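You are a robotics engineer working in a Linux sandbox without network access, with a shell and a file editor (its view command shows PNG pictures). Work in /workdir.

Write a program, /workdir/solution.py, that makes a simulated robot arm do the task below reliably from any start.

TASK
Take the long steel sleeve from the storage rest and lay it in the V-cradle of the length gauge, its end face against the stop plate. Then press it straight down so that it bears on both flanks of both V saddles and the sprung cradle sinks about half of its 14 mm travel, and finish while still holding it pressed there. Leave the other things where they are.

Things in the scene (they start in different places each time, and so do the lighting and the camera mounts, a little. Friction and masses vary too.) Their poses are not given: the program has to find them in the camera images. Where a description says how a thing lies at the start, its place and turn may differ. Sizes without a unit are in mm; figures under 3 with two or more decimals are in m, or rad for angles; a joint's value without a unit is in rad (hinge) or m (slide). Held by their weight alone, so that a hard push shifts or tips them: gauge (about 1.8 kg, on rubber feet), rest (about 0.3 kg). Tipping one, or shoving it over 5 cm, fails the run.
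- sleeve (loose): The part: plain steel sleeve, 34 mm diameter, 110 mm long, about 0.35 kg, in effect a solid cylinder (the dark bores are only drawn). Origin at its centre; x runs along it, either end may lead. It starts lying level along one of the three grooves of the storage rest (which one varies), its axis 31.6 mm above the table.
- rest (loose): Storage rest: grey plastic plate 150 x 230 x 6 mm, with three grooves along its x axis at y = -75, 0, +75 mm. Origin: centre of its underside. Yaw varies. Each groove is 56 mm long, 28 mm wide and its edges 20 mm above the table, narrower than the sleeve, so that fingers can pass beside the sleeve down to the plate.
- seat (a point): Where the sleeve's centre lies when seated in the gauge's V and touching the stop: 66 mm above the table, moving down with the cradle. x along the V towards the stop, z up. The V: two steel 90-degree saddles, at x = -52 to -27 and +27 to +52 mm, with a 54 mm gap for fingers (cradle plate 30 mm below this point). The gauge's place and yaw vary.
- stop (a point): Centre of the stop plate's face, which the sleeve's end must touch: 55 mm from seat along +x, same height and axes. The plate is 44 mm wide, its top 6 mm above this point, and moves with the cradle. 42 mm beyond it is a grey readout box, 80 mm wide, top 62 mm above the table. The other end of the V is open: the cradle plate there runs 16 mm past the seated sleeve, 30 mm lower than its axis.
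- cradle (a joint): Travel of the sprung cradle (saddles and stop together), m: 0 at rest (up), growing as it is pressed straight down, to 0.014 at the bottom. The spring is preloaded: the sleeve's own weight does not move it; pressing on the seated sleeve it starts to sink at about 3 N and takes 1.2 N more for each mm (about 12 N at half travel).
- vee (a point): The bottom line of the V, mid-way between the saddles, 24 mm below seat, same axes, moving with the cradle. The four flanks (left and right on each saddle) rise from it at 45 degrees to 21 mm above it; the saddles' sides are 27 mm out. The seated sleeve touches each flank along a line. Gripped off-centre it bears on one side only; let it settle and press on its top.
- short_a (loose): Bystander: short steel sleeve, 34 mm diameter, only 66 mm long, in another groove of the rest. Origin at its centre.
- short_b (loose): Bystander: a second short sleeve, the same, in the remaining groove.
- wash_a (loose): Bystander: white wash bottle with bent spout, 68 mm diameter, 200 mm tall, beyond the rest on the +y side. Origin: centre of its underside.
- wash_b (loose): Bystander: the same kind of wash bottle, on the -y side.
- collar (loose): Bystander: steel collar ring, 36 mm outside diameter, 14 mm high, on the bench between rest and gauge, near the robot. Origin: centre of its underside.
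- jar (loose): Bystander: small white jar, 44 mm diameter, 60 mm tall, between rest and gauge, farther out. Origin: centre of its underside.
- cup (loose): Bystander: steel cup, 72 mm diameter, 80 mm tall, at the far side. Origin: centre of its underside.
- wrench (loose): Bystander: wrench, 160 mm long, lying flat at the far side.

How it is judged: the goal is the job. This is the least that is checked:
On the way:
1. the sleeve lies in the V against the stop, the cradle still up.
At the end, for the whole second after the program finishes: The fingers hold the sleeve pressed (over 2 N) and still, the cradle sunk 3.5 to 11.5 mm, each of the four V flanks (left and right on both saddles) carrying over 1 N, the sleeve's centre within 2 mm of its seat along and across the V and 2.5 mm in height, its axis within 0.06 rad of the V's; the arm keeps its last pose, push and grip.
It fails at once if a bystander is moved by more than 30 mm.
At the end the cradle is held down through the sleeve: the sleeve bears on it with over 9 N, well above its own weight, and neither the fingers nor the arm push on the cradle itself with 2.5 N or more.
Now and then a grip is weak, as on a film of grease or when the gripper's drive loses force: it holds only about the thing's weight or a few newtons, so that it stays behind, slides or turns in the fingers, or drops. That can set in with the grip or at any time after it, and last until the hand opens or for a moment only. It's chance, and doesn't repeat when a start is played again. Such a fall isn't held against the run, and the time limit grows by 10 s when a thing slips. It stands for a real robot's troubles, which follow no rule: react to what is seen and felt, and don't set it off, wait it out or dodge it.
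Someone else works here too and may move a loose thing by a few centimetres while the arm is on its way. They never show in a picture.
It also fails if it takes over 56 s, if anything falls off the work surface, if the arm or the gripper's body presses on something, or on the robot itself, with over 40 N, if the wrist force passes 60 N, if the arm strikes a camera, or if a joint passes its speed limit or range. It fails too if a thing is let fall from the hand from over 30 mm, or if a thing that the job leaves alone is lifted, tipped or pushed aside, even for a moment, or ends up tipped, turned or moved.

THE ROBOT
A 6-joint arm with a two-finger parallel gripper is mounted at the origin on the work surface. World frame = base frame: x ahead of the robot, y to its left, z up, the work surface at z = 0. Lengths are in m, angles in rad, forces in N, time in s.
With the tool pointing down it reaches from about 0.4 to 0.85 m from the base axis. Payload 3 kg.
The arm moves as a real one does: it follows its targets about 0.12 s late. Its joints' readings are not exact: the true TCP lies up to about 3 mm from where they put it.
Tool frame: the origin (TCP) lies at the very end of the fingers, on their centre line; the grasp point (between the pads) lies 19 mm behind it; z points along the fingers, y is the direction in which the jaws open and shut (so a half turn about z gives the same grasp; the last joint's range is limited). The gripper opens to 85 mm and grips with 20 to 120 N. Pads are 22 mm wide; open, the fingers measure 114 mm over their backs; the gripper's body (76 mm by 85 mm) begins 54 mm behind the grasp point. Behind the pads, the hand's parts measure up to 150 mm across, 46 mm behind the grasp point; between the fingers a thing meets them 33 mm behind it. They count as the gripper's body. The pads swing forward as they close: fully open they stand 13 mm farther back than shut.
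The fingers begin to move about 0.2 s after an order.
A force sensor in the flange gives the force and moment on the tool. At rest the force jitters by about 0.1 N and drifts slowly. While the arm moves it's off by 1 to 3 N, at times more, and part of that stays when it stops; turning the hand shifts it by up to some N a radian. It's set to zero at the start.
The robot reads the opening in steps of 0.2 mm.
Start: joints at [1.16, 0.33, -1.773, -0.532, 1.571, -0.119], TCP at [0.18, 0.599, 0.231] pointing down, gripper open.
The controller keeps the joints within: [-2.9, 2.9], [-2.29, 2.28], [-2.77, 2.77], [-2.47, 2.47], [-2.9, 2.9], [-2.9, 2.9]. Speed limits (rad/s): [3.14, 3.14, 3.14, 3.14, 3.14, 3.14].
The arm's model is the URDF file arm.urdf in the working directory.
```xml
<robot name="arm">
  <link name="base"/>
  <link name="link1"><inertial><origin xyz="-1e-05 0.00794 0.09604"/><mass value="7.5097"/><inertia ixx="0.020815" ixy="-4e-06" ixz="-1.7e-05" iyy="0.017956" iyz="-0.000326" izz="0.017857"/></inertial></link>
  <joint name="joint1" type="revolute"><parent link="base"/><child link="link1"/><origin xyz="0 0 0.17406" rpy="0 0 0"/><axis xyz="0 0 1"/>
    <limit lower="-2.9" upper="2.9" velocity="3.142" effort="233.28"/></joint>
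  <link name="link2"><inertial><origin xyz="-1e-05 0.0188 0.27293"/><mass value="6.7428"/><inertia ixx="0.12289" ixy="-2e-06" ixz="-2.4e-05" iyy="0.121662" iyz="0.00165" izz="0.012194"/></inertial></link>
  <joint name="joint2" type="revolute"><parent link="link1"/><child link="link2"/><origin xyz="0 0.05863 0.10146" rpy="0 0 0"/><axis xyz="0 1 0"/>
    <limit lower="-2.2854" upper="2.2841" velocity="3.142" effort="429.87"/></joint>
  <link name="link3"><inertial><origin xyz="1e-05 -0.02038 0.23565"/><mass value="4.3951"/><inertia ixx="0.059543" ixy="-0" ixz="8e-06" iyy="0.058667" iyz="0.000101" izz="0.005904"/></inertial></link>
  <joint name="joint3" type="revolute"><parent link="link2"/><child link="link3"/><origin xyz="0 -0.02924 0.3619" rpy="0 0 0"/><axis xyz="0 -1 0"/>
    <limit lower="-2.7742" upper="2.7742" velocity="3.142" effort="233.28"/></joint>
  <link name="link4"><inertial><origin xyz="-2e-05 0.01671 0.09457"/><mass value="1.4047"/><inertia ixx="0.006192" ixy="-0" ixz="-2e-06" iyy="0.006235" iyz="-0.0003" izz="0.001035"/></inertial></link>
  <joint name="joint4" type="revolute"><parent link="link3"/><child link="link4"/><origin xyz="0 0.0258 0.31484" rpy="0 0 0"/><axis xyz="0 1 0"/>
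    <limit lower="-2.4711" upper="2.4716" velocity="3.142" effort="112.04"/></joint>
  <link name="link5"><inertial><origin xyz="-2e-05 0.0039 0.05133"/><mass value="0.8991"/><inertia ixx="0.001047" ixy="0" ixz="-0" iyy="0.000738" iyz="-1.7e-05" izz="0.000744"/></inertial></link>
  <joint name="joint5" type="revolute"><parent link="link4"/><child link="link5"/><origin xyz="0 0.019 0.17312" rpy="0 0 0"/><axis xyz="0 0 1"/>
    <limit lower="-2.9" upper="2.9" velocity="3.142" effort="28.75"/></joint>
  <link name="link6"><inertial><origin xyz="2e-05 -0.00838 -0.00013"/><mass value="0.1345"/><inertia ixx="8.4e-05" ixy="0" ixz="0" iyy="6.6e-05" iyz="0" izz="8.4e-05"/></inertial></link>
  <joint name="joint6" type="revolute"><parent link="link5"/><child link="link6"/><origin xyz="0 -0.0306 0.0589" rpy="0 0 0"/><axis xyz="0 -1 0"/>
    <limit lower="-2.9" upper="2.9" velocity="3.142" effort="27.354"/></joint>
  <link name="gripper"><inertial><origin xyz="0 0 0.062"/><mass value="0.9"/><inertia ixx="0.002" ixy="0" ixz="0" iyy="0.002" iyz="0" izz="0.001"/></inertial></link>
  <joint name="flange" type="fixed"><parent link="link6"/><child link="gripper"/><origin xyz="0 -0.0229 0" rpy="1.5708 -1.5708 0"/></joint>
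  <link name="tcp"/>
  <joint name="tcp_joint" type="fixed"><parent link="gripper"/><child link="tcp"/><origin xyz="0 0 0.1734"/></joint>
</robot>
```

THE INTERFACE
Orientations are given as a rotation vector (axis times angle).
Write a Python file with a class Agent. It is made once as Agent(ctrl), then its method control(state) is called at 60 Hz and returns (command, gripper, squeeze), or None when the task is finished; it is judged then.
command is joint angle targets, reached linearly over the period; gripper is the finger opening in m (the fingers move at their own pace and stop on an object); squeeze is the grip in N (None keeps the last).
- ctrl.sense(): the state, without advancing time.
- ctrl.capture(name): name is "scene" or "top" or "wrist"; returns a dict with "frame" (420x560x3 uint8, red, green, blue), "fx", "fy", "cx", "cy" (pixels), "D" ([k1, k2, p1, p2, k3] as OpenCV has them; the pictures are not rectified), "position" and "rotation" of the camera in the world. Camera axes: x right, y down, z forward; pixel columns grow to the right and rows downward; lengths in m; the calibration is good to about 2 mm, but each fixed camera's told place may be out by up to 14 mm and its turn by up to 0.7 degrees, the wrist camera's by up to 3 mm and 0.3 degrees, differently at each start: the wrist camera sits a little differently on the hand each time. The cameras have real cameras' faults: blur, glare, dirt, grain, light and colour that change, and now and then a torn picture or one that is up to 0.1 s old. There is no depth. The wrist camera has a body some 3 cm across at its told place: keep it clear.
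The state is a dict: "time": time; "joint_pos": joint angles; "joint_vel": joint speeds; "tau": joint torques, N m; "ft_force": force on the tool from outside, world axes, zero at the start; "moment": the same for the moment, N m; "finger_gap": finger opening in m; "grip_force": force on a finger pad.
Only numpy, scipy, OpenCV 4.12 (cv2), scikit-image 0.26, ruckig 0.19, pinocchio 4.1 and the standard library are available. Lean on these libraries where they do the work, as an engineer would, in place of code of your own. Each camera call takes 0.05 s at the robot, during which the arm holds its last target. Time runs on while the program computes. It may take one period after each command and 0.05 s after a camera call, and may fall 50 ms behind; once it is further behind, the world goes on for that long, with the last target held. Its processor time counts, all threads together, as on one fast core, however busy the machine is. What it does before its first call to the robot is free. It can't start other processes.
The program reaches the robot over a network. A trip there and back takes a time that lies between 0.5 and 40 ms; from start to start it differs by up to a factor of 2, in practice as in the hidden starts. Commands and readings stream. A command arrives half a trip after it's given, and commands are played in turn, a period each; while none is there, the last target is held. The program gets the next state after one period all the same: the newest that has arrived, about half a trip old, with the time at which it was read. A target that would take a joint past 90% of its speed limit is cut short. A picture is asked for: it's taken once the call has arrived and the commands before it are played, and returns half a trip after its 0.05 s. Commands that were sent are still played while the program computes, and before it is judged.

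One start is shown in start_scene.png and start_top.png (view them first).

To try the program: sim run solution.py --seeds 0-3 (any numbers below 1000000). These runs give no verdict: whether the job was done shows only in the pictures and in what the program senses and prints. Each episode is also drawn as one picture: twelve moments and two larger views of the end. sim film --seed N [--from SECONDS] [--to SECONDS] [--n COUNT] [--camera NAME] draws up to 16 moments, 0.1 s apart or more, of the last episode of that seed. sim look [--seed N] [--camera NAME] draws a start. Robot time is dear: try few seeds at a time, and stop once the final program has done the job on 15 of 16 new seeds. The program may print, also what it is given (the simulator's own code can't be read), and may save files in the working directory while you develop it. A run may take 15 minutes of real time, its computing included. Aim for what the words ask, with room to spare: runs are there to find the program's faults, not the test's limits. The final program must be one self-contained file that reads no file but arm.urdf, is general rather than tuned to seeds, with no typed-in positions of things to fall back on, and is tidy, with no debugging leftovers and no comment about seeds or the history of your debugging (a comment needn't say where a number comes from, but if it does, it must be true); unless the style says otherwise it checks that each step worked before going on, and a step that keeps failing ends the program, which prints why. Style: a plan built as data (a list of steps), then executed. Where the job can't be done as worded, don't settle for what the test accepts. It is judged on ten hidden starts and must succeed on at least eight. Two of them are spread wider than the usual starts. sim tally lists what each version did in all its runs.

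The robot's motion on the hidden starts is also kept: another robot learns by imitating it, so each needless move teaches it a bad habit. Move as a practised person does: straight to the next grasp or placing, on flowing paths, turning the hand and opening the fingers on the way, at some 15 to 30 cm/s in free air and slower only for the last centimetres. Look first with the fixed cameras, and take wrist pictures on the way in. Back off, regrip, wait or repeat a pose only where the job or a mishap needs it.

View /workdir/start_scene.png

View /workdir/start_top.png

```bash
cd /workdir; ls -la; sim --help; sim run --help; sim look --help; sim film --help; nproc; python -V; cat arm.urdf | head -5
```

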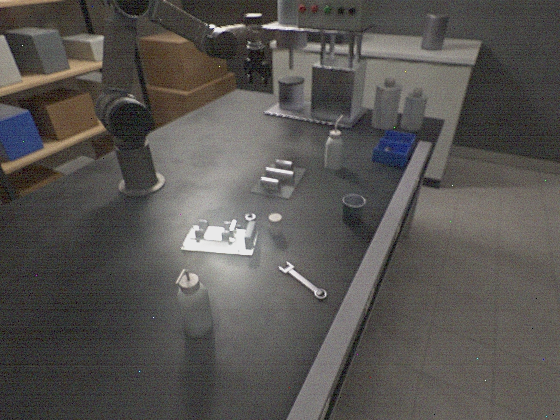

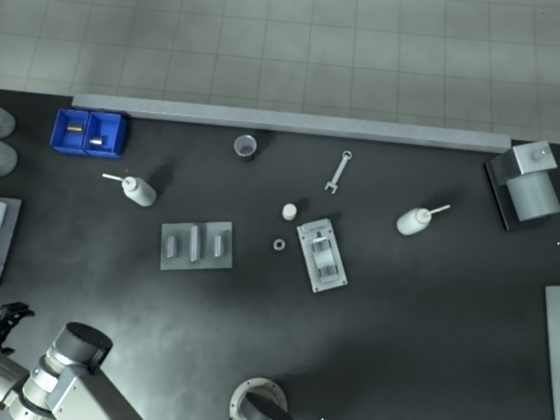

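```text
total 716
drwxr-xr-x  3 agent agent   4096 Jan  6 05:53 .
drwxr-xr-x 23 root  root    4096 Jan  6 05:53 ..
-rw-r--r--  1 agent agent   3056 Jan  1  1970 arm.urdf
drwxr-xr-x  2 agent agent   4096 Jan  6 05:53 pics
-rw-r--r--  1 agent agent 486261 Jan  1  1970 start_scene.png
-rw-r--r--  1 agent agent 227511 Jan  1  1970 start_top.png
usage: sim [-h] {run,look,film,tally} ...

positional arguments:
  {run,look,film,tally}

options:
  -h, --help            show this help message and exit
usage: sim run [-h] [--seeds SEEDS] [--film] program

positional arguments:
  program

options:
  -h, --help     show this help message and exit
  --seeds SEEDS
  --film
usage: sim look [-h] [--seed SEED] [--camera CAMERA]

options:
  -h, --help       show this help message and exit
  --seed SEED
  --camera CAMERA
usage: sim film [-h] [--seed SEED] [--from START] [--to STOP] [--n N]
                [--camera CAMERA]

options:
  -h, --help       show this help message and exit
  --seed SEED
  --from START
  --to STOP
  --n N
  --camera CAMERA
4
Python 3.13.15
<robot name="arm">
  <link name="base"/>
  <link name="link1"><inertial><origin xyz="-1e-05 0.00794 0.09604"/><mass value="7.5097"/><inertia ixx="0.020815" ixy="-4e-06" ixz="-1.7e-05" iyy="0.017956" iyz="-0.000326" izz="0.017857"/></inertial></link>
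  <joint name="joint1" type="revolute"><parent link="base"/><child link="link1"/><origin xyz="0 0 0.17406" rpy="0 0 0"/><axis xyz="0 0 1"/>
    <limit lower="-2.9" upper="2.9" velocity="3.142" effort="233.28"/></joint>
```

```bash
cd /workdir; for s in 1 2 3 4 5 6; do sim look --seed $s --camera top; done; sim look --seed 1 --camera wrist; ls pics; sim tally
```

```text
picture: /workdir/pics/look_1.png
picture: /workdir/pics/look_2.png
picture: /workdir/pics/look_3.png
picture: /workdir/pics/look_4.png
picture: /workdir/pics/look_5.png
picture: /workdir/pics/look_6.png
picture: /workdir/pics/look_7.png
look_1.png
look_2.png
look_3.png
look_4.png
look_5.png
look_6.png
look_7.png
no runs yet
```

```bash
cd /workdir; python -c "
import cv2,numpy as np
I=[cv2.imread(f'pics/look_{i}.png') for i in range(1,7)]
print(I[0].shape)
cv2.imwrite('m.png',np.vstack([np.hstack(I[:3]),np.hstack(I[3:])]))"
```

View /workdir/m.png

View /workdir/pics/look_7.png

```text
(420, 560, 3)
```

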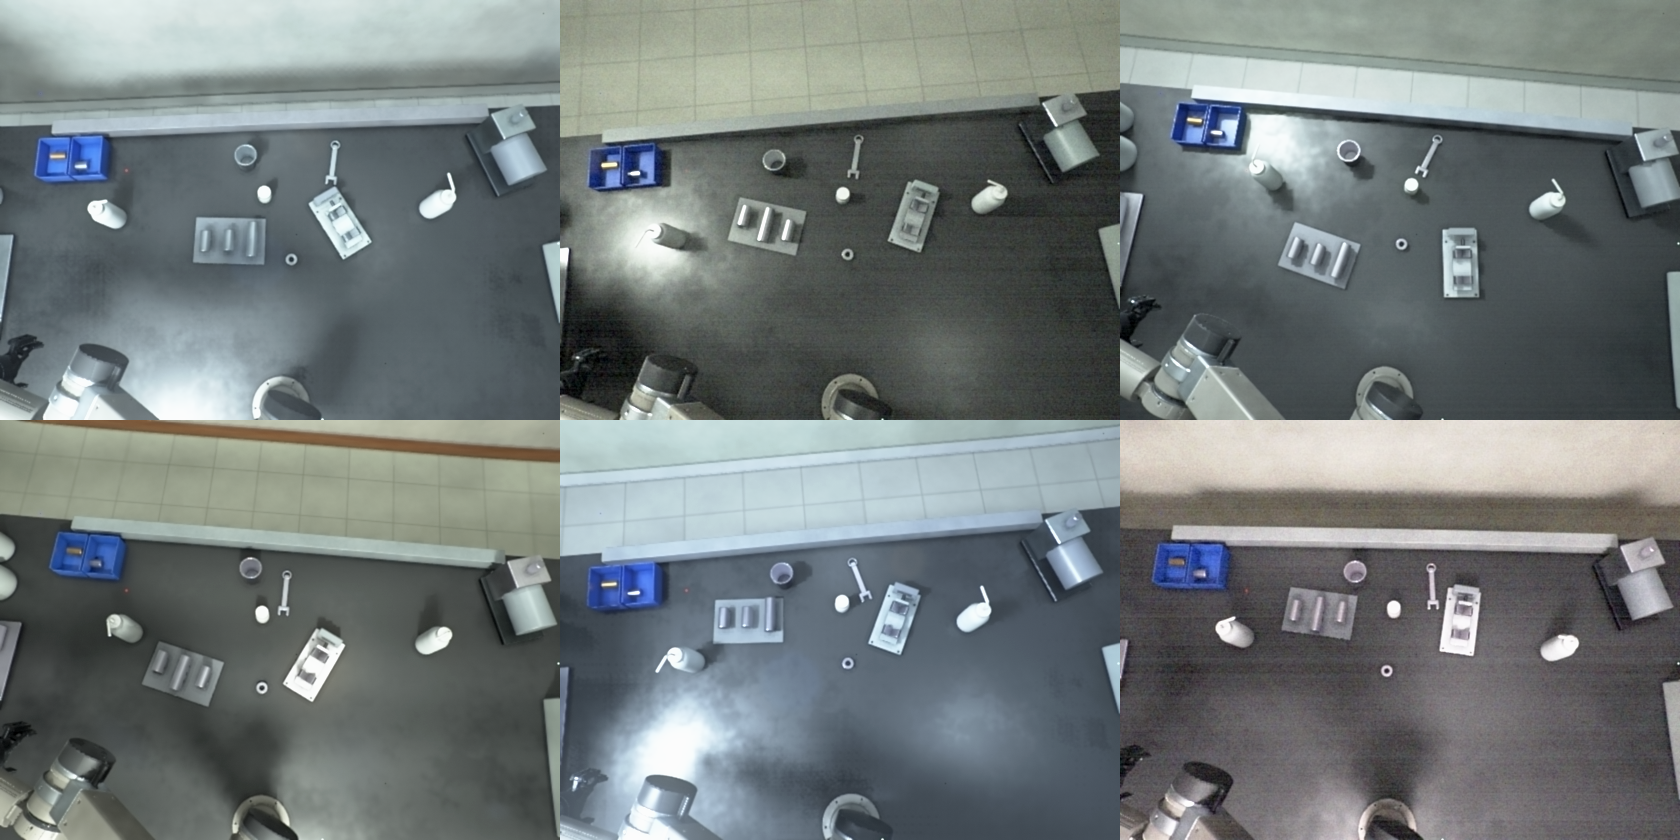

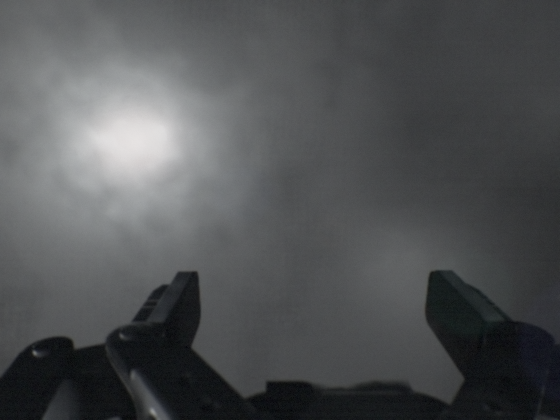

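```bash
cd /workdir; mkdir -p data; cat > probe0.py <<'E'
import pickle, time, numpy as np
class Agent:
    def __init__(s, ctrl): s.c=ctrl
    def control(s, st):
        d={n:s.c.capture(n) for n in ('top','scene','wrist')}
        d['top2']=s.c.capture('top'); d['state']=st
        k=int(abs(d['top']['position'][0])*1e7)%100000
        pickle.dump(d,open(f'/workdir/data/s_{k}.pkl','wb'))
        print('key',k, st['time'], s.c.sense()['time'])
        return None
E
sim run probe0.py --seeds 0-3
python - <<'E'
import pickle,glob,numpy as np
np.set_printoptions(precision=4,suppress=True)
for f in glob.glob('data/s_*'):
    d=pickle.load(open(f,'rb'));print(f)
    for n in ('top','scene','wrist'): print(n,{k:v for k,v in d[n].items() if k!='frame'})
    print(d['state'])
E
```

```text
seed 0: ran (1.52 s)
  peaks (forces smoothed over 0.04 s; joint_speed as a share of its limit): {'wrist_N': 0.02, 'joint_speed': 0.0}
  printed:
    key 99525 0.0 0.225
seed 1: ran (1.52 s)
  peaks (forces smoothed over 0.04 s; joint_speed as a share of its limit): {'wrist_N': 0.02, 'joint_speed': 0.0}
  printed:
    key 25523 0.0 0.225
seed 2: ran (1.52 s)
  peaks (forces smoothed over 0.04 s; joint_speed as a share of its limit): {'wrist_N': 0.02, 'joint_speed': 0.0}
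  printed:
    key 9948 0.0 0.225
seed 3: ran (1.52 s)
  peaks (forces smoothed over 0.04 s; joint_speed as a share of its limit): {'wrist_N': 0.02, 'joint_speed': 0.0}
  printed:
    key 30937 0.0 0.225
4 run
data/s_30937.pkl
top {'fx': 372.50500000000005, 'fy': 372.50500000000005, 'cx': 279.5, 'cy': 209.5, 'D': array([-0.05,  0.06,  0.  ,  0.  ,  0.  ]), 'position': array([ 0.3331, -0.0108,  1.2129]), 'rotation': array([-2.212 ,  2.0189, -0.2159])}
scene {'fx': 360.9433333333333, 'fy': 360.9433333333333, 'cx': 279.5, 'cy': 209.5, 'D': array([-0.,  0.,  0.,  0.,  0.]), 'position': array([ 1.0323, -0.8063,  0.7264]), 'rotation': array([-2.1551, -0.5719,  0.2915])}
wrist {'fx': 378.34999999999997, 'fy': 378.175, 'cx': 280.375, 'cy': 209.85, 'D': array([-0.028 ,  0.0185,  0.    ,  0.    ,  0.    ]), 'position': array([0.1854, 0.6647, 0.3728]), 'rotation': array([ 2.8477, -0.4165, -0.0582])}
{'time': 0.0, 'joint_pos': array([ 1.16  ,  0.3304, -1.7733, -0.5317,  1.5708, -0.119 ]), 'joint_vel': array([-0.0005,  0.0008,  0.0002,  0.0004, -0.0005, -0.0006]), 'tau': array([ -0.0008, -49.5957,  22.9954,  -5.6319,   0.0242,  -0.0089]), 'ft_force': array([0., 0., 0.]), 'moment': array([-0.0071,  0.0011,  0.0054]), 'grip_force': 0.0, 'finger_gap': 0.085314}
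data/s_9948.pkl
top {'fx': 372.50500000000005, 'fy': 372.50500000000005, 'cx': 279.5, 'cy': 209.5, 'D': array([-0.05,  0.06,  0.  ,  0.  ,  0.  ]), 'position': array([0.321 , 0.0055, 1.2137]), 'rotation': array([-1.9984,  2.2009, -0.2602])}
scene {'fx': 360.9433333333333, 'fy': 360.9433333333333, 'cx': 279.5, 'cy': 209.5, 'D': array([-0.,  0.,  0.,  0.,  0.]), 'position': array([ 1.0305, -0.7927,  0.7245]), 'rotation': array([-2.1549, -0.5546,  0.3031])}
wrist {'fx': 378.34999999999997, 'fy': 378.175, 'cx': 280.375, 'cy': 209.85, 'D': array([-0.028 ,  0.0185,  0.    ,  0.    ,  0.    ]), 'position': array([0.1854, 0.6647, 0.3728]), 'rotation': array([ 2.8477, -0.4165, -0.0582])}
{'time': 0.0, 'joint_pos': array([ 1.16  ,  0.3304, -1.7733, -0.5317,  1.5708, -0.119 ]), 'joint_vel': array([-0.0003, -0.0006,  0.0009,  0.0001,  0.0007, -0.0009]), 'tau': array([  0.0517, -49.5028,  23.0095,  -5.7023,  -0.0054,  -0.0451]), 'ft_force': array([0., 0., 0.]), 'moment': array([-0.0001,  0.0013,  0.001 ]), 'grip_force': 0.0, 'finger_gap': 0.085314}
data/s_25523.pkl
top {'fx': 372.50500000000005, 'fy': 372.50500000000005, 'cx': 279.5, 'cy': 209.5, 'D': array([-0.05,  0.06,  0.  ,  0.  ,  0.  ]), 'position': array([ 0.3026, -0.0076,  1.1994]), 'rotation': array([-2.05  ,  2.1334, -0.2357])}
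scene {'fx': 360.9433333333333, 'fy': 360.9433333333333, 'cx': 279.5, 'cy': 209.5, 'D': array([-0.,  0.,  0.,  0.,  0.]), 'position': array([ 1.02  , -0.8243,  0.7007]), 'rotation': array([-2.1152, -0.552 ,  0.2766])}
wrist {'fx': 378.34999999999997, 'fy': 378.175, 'cx': 280.375, 'cy': 209.85, 'D': array([-0.028 ,  0.0185,  0.    ,  0.    ,  0.    ]), 'position': array([0.1854, 0.6647, 0.3728]), 'rotation': array([ 2.8477, -0.4165, -0.0582])}
{'time': 0.0, 'joint_pos': array([ 1.16  ,  0.3304, -1.7733, -0.5317,  1.5708, -0.119 ]), 'joint_vel': array([-0.0001,  0.0003, -0.0012, -0.0005,  0.0014,  0.0014]), 'tau': array([  0.0651, -49.4475,  23.043 ,  -5.6917,   0.0582,   0.0585]), 'ft_force': array([0., 0., 0.]), 'moment': array([0.0091, 0.0061, 0.0034]), 'grip_force': 0.0, 'finger_gap': 0.085314}
data/s_99525.pkl
top {'fx': 372.50500000000005, 'fy': 372.50500000000005, 'cx': 279.5, 'cy': 209.5, 'D': array([-0.05,  0.06,  0.  ,  0.  ,  0.  ]), 'position': array([ 0.33  , -0.0212,  1.1847]), 'rotation': array([-2.0698,  2.1329, -0.2398])}
scene {'fx': 360.9433333333333, 'fy': 360.9433333333333, 'cx': 279.5, 'cy': 209.5, 'D': array([-0.,  0.,  0.,  0.,  0.]), 'position': array([ 1.0138, -0.8053,  0.7467]), 'rotation': array([-2.1505, -0.5591,  0.2817])}
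wrist {'fx': 378.34999999999997, 'fy': 378.175, 'cx': 280.375, 'cy': 209.85, 'D': array([-0.028 ,  0.0185,  0.    ,  0.    ,  0.    ]), 'position': array([0.1854, 0.6647, 0.3728]), 'rotation': array([ 2.8477, -0.4165, -0.0582])}
{'time': 0.0, 'joint_pos': array([ 1.16  ,  0.3304, -1.7733, -0.5317,  1.5708, -0.119 ]), 'joint_vel': array([ 0.0009, -0.0004, -0.0014, -0.001 , -0.0014,  0.0001]), 'tau': array([  0.0515, -49.3652,  23.012 ,  -5.7011,  -0.0111,   0.0251]), 'ft_force': array([0., 0., 0.]), 'moment': array([-0.0001, -0.0008,  0.0005]), 'grip_force': 0.0, 'finger_gap': 0.085314}
```

```bash
cd /workdir; cat > t.py <<'E'
import pickle,glob,numpy as np,pinocchio as pin,cv2
from scipy.spatial.transform import Rotation as Ro
np.set_printoptions(precision=4,suppress=True)
m=pin.buildModelFromUrdf('arm.urdf');D=m.createData();f=m.getFrameId('tcp')
out=[]
for k in (99525,25523,9948,30937):
    d=pickle.load(open(f'data/s_{k}.pkl','rb'))
    pin.framesForwardKinematics(m,D,d['state']['joint_pos']);T=D.oMf[f]
    w=d['wrist'];print(T, T.inverse()*pin.SE3(Ro.from_rotvec(w['rotation']).as_matrix(),w['position']))
    c=d['top'];R=Ro.from_rotvec(c['rotation']).as_matrix()
    X,Y=np.meshgrid(np.arange(.85,.3,-.001),np.arange(.45,-.45,-.001),indexing='ij')
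    P=np.stack([X,Y,0*X+.01],-1).reshape(-1,3)
    K=np.array([[c['fx'],0,c['cx']],[0,c['fy'],c['cy']],[0,0,1]])
    uv=cv2.projectPoints((P-c['position'])@R,np.zeros(3),np.zeros(3),K,c['D'])[0].reshape(*X.shape,2).astype('f4')
    out.append(cv2.remap(c['frame'],uv,None,cv2.INTER_CUBIC)[...,::-1])
cv2.imwrite('m.png',np.vstack([np.hstack(out[:2]),np.hstack(out[2:])]))
E
python t.py | head -24
```

View /workdir/m.png

```text
  R =
     0.28769     0.957723 -0.000484079
    0.957723    -0.287691  -0.00109319
 -0.00118624 -0.000149113    -0.999999
  p = 0.179718 0.598354  0.23073
   R =
0.00112606  -0.965123  -0.261796
  0.999998 0.00149115 -0.0011959
0.00154456  -0.261794   0.965123
  p =  0.0650161 -0.0137036  -0.142132

  R =
    0.287693     0.957723 -0.000485309
    0.957722    -0.287693  -0.00109491
 -0.00118824 -0.000149794    -0.999999
  p = 0.179717 0.598354 0.230729
   R =
 0.00112865   -0.965123   -0.261794
   0.999998  0.00149346 -0.00119456
 0.00154388   -0.261792    0.965123
  p =  0.0650164 -0.0137042  -0.142132

  R =
    0.287692     0.957723 -0.000483924
```

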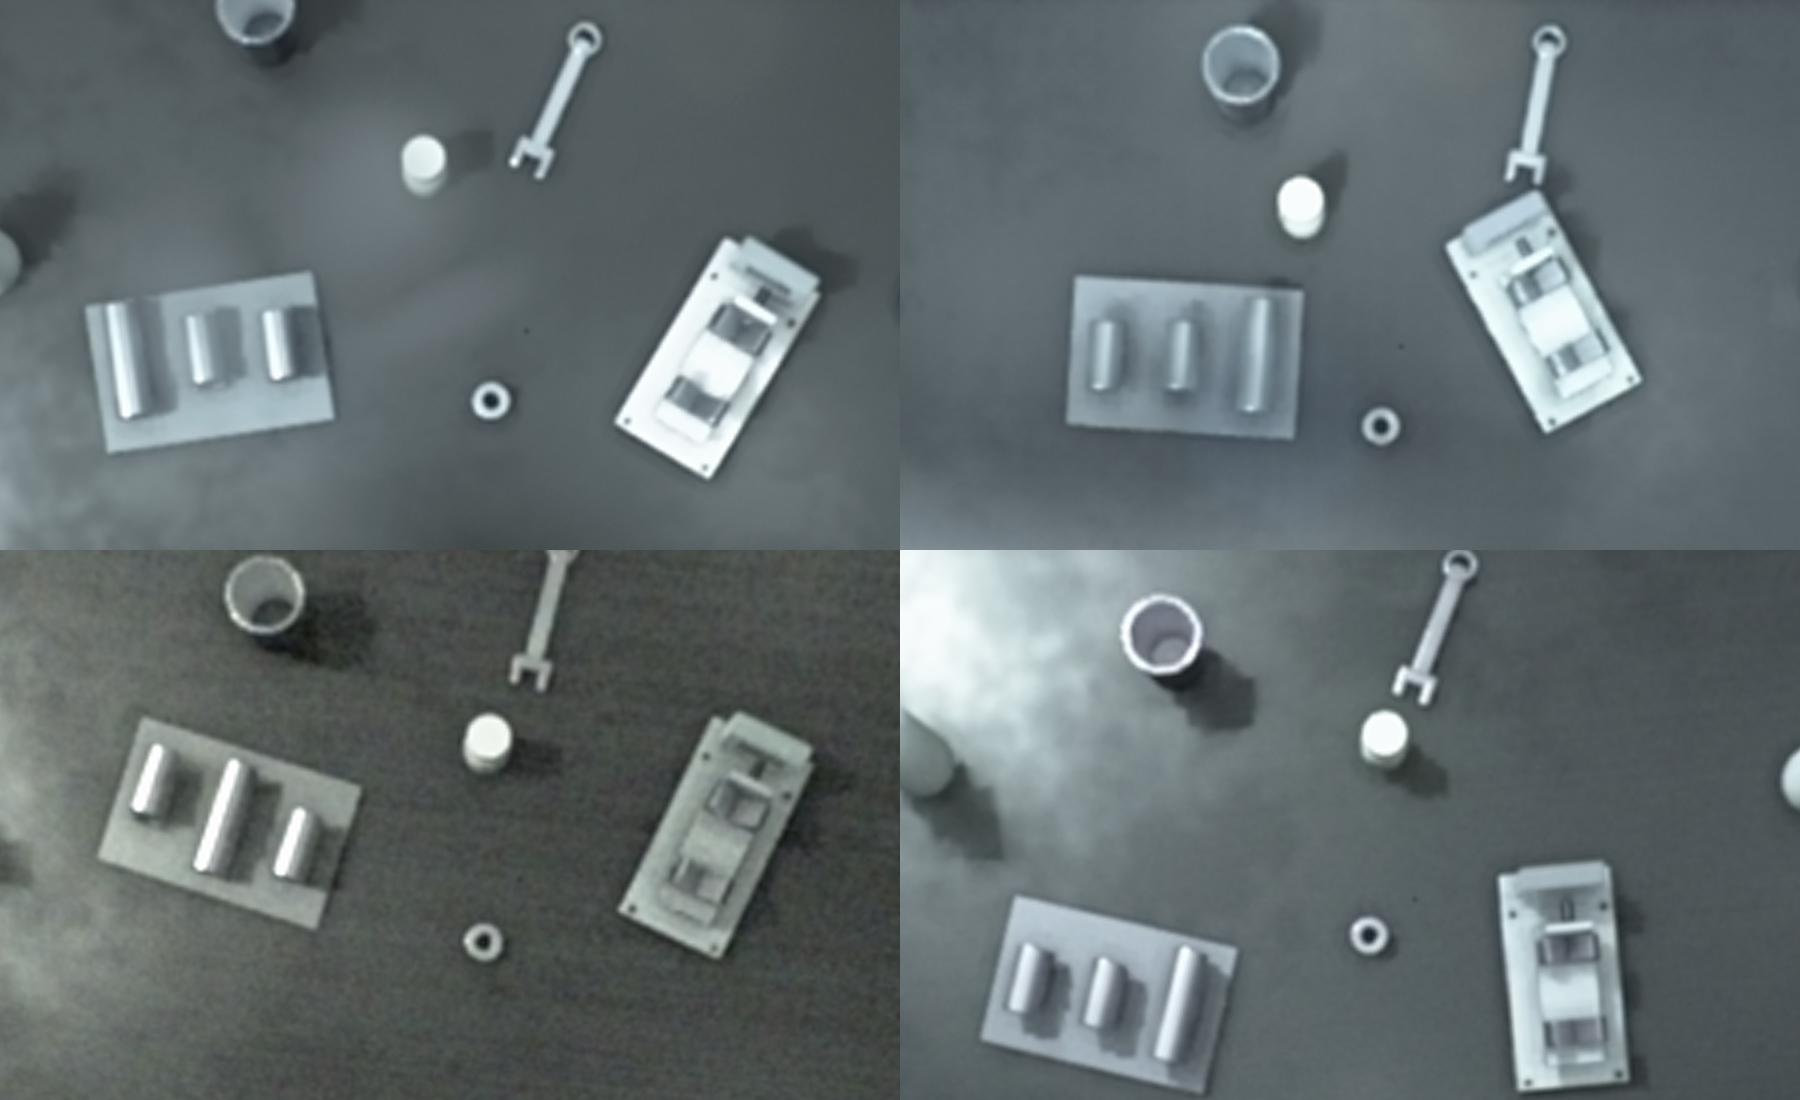

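```bash
cd /workdir; cat > probe1.py <<'E'
import pickle, numpy as np, pinocchio as pin
m=pin.buildModelFromUrdf('arm.urdf');D=m.createData();F=m.getFrameId('tcp')
def ik(p,q):
    c,s=np.cos(p[3]),np.sin(p[3]);G=pin.SE3(np.array([[c,s,0],[s,-c,0],[0,0,-1.]]),np.array(p[:3]))
    for _ in range(4):
        J=pin.computeFrameJacobian(m,D,q,F);pin.framesForwardKinematics(m,D,q)
        q=q+np.linalg.solve(J,pin.log(D.oMf[F].actInv(G)).vector)
    return q
class Agent:
    def __init__(s, ctrl): s.c=ctrl;s.g=s.run()
    def control(s, st):
        s.st=st;return next(s.g,None)
    def run(s):
        k=int(abs(s.c.capture('top')['position'][0])*1e7)%100000
        S,G={99525:((.487,.318,.157),(.492,-.268,-.5)),9948:((.582,.225,-.33),(.566,-.266,-.44))}[k]
        q=s.st['joint_pos'];p=np.array([.1797,.5984,.2307,1.279]);out=[]
        def at(o,dx,dy,z,dyaw=0):
            c,n=np.cos(o[2]),np.sin(o[2]);return np.array([o[0]+c*dx-n*dy,o[1]+n*dx+c*dy,z,o[2]+dyaw])
        for g in [at(S,0,0,.23),at(S,0,0,.14),at(S,0,0,.08),at(S,0,-.1,.16),at(G,0,0,.18),at(G,0,0,.1),at(G,-.08,0,.1),at(G,.05,0,.1),at(G,0,.04,.1,1.2)]:
            n=int(60*max(.6,np.linalg.norm((g-p)[:3])/.25,abs(g-p)[3]))
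            for i in range(1,n+22):
                u=min(1,i/n);q=ik(p+(g-p)*u**3*(10-15*u+6*u*u),q);yield q,.058,40
            p=g;out.append(s.c.capture('wrist'))
        pickle.dump(out,open(f'/workdir/data/w_{k}.pkl','wb'))
E
sim run probe1.py --seeds 0; sim run probe1.py --seeds 2
python - <<'E'
import pickle,numpy as np,cv2
for k in (99525,9948):
    I=[c['frame'][...,::-1] for c in pickle.load(open(f'data/w_{k}.pkl','rb'))]
    cv2.imwrite(f'm{k}.png',np.vstack([np.hstack(I[i:i+3]) for i in (0,3,6)]))
E
```

View /workdir/m99525.png

View /workdir/m9948.png

```text
seed 0: ran (13.46 s)
  peaks (forces smoothed over 0.04 s; joint_speed as a share of its limit): {'wrist_N': 1.94, 'joint_speed': 0.55}
seed 0 drawn, picture: /workdir/pics/film_5_0.png
1 run
seed 2: ran (13.62 s)
  peaks (forces smoothed over 0.04 s; joint_speed as a share of its limit): {'wrist_N': 2.16, 'joint_speed': 0.55}; upsets: ['gauge was moved 19 mm at 6.9 s']
seed 2 drawn, picture: /workdir/pics/film_6_2.png
1 run
```

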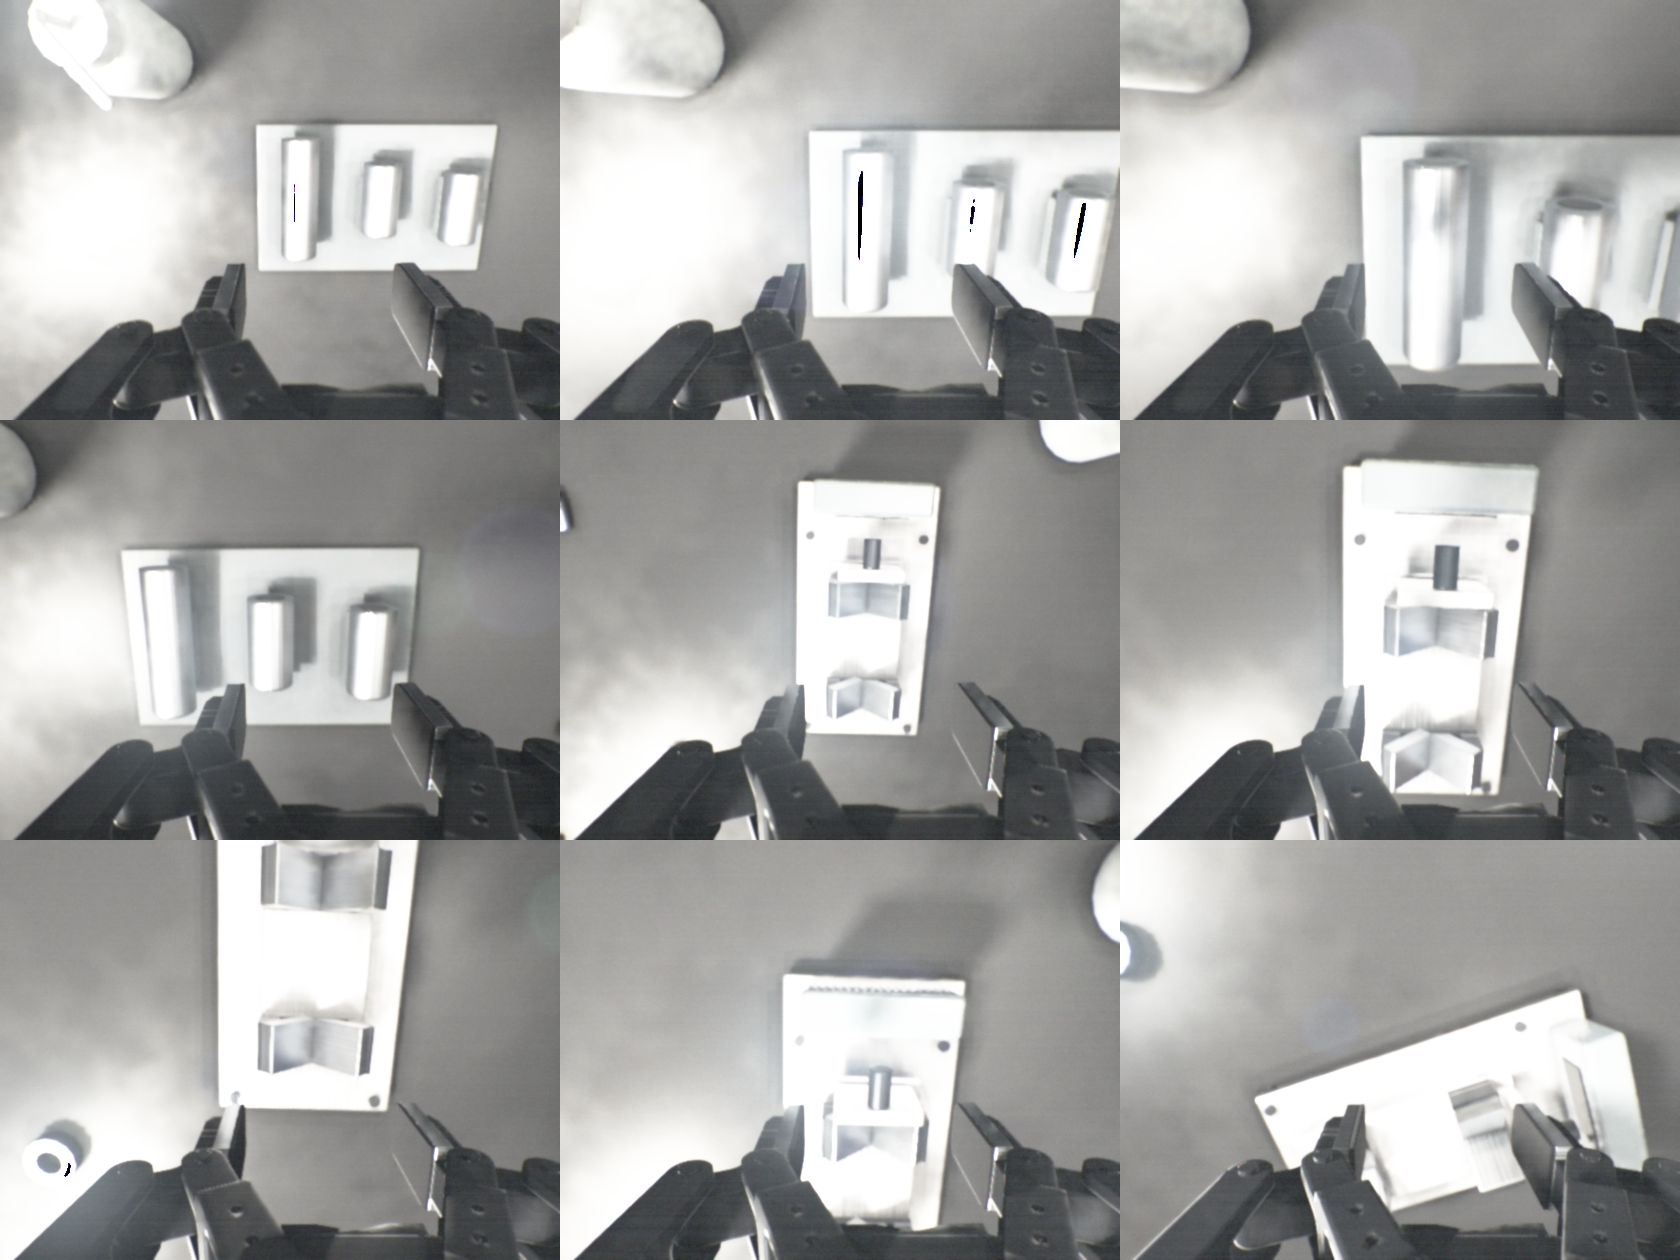

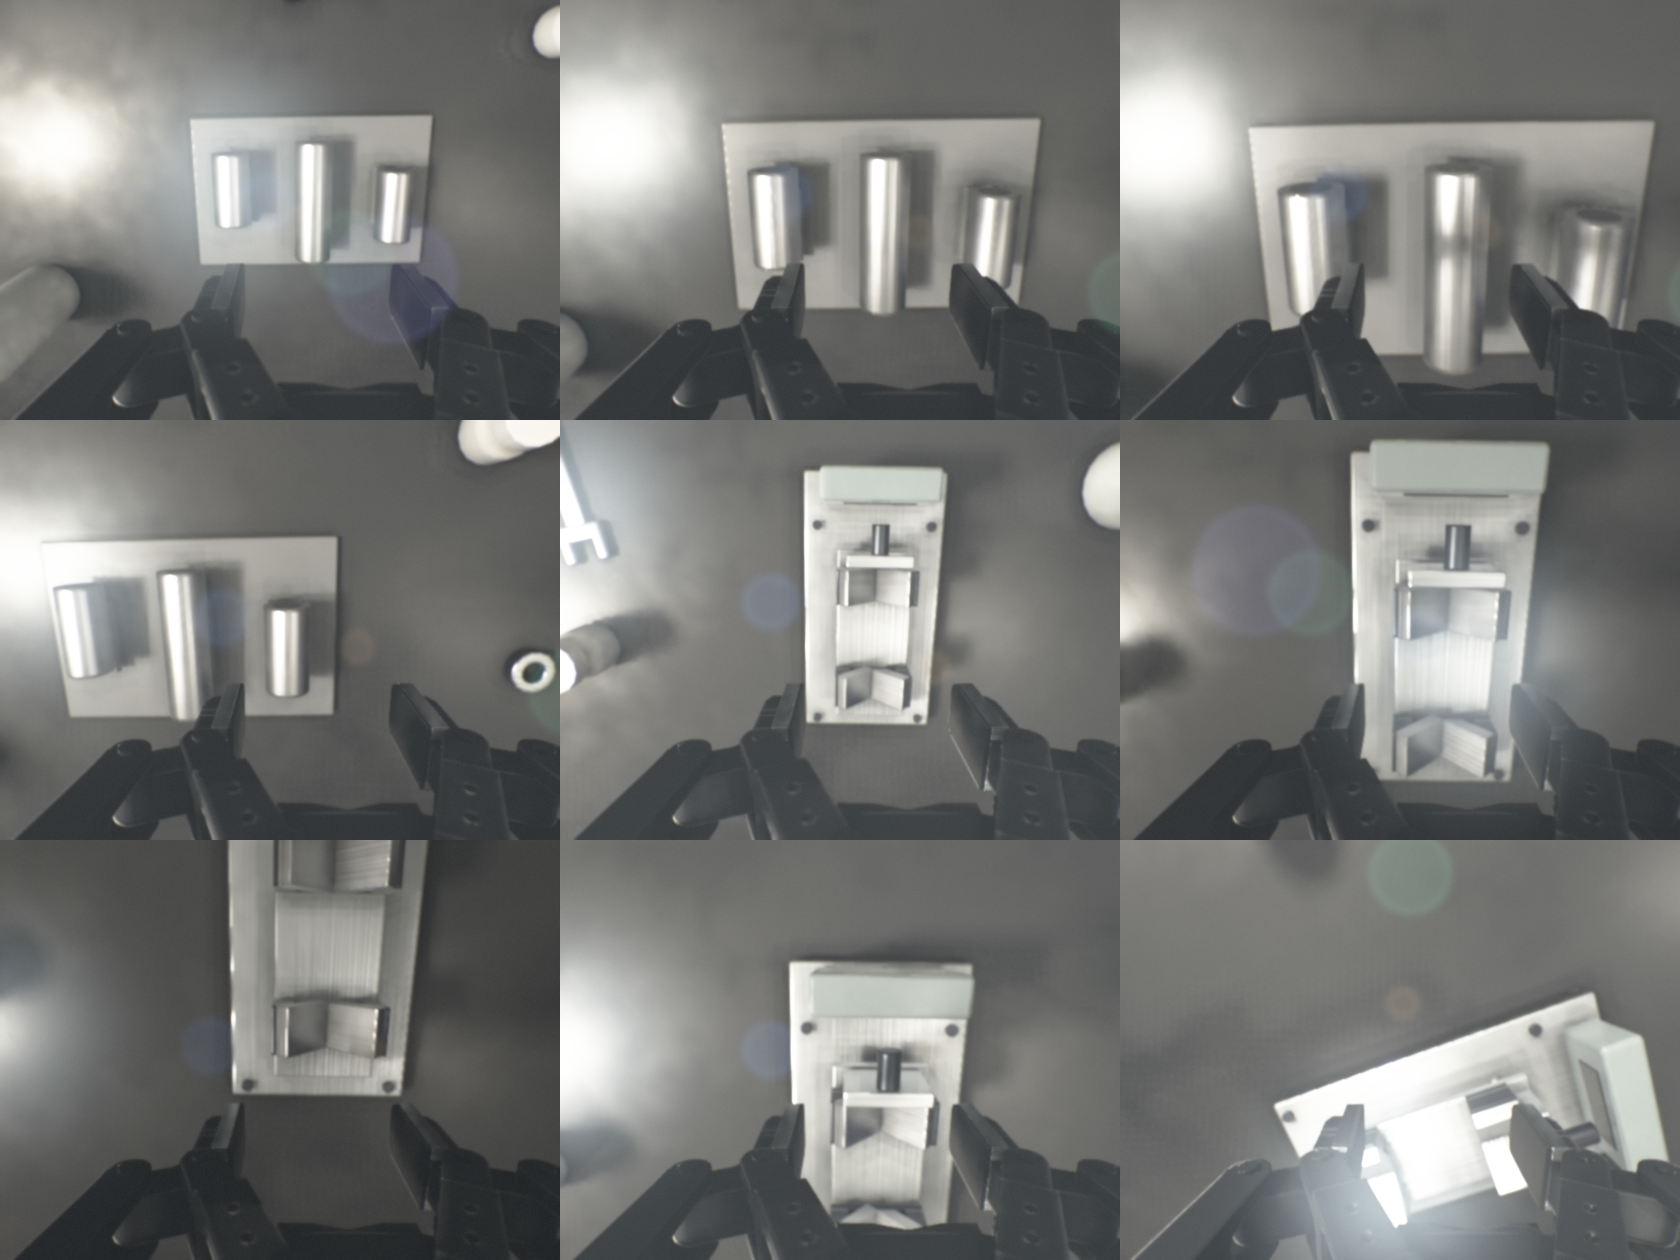

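```bash
cd /workdir; python - <<'E'
import pickle,numpy as np,cv2
W=pickle.load(open('data/w_9948.pkl','rb'))
I=[cv2.resize(W[i]['frame'][0:380,210:450,::-1],None,fx=3,fy=3,interpolation=cv2.INTER_CUBIC) for i in (5,6,7)]
cv2.imwrite('m.png',np.hstack(I))
E
```

View /workdir/m.png

View /workdir/pics/film_5_0.png

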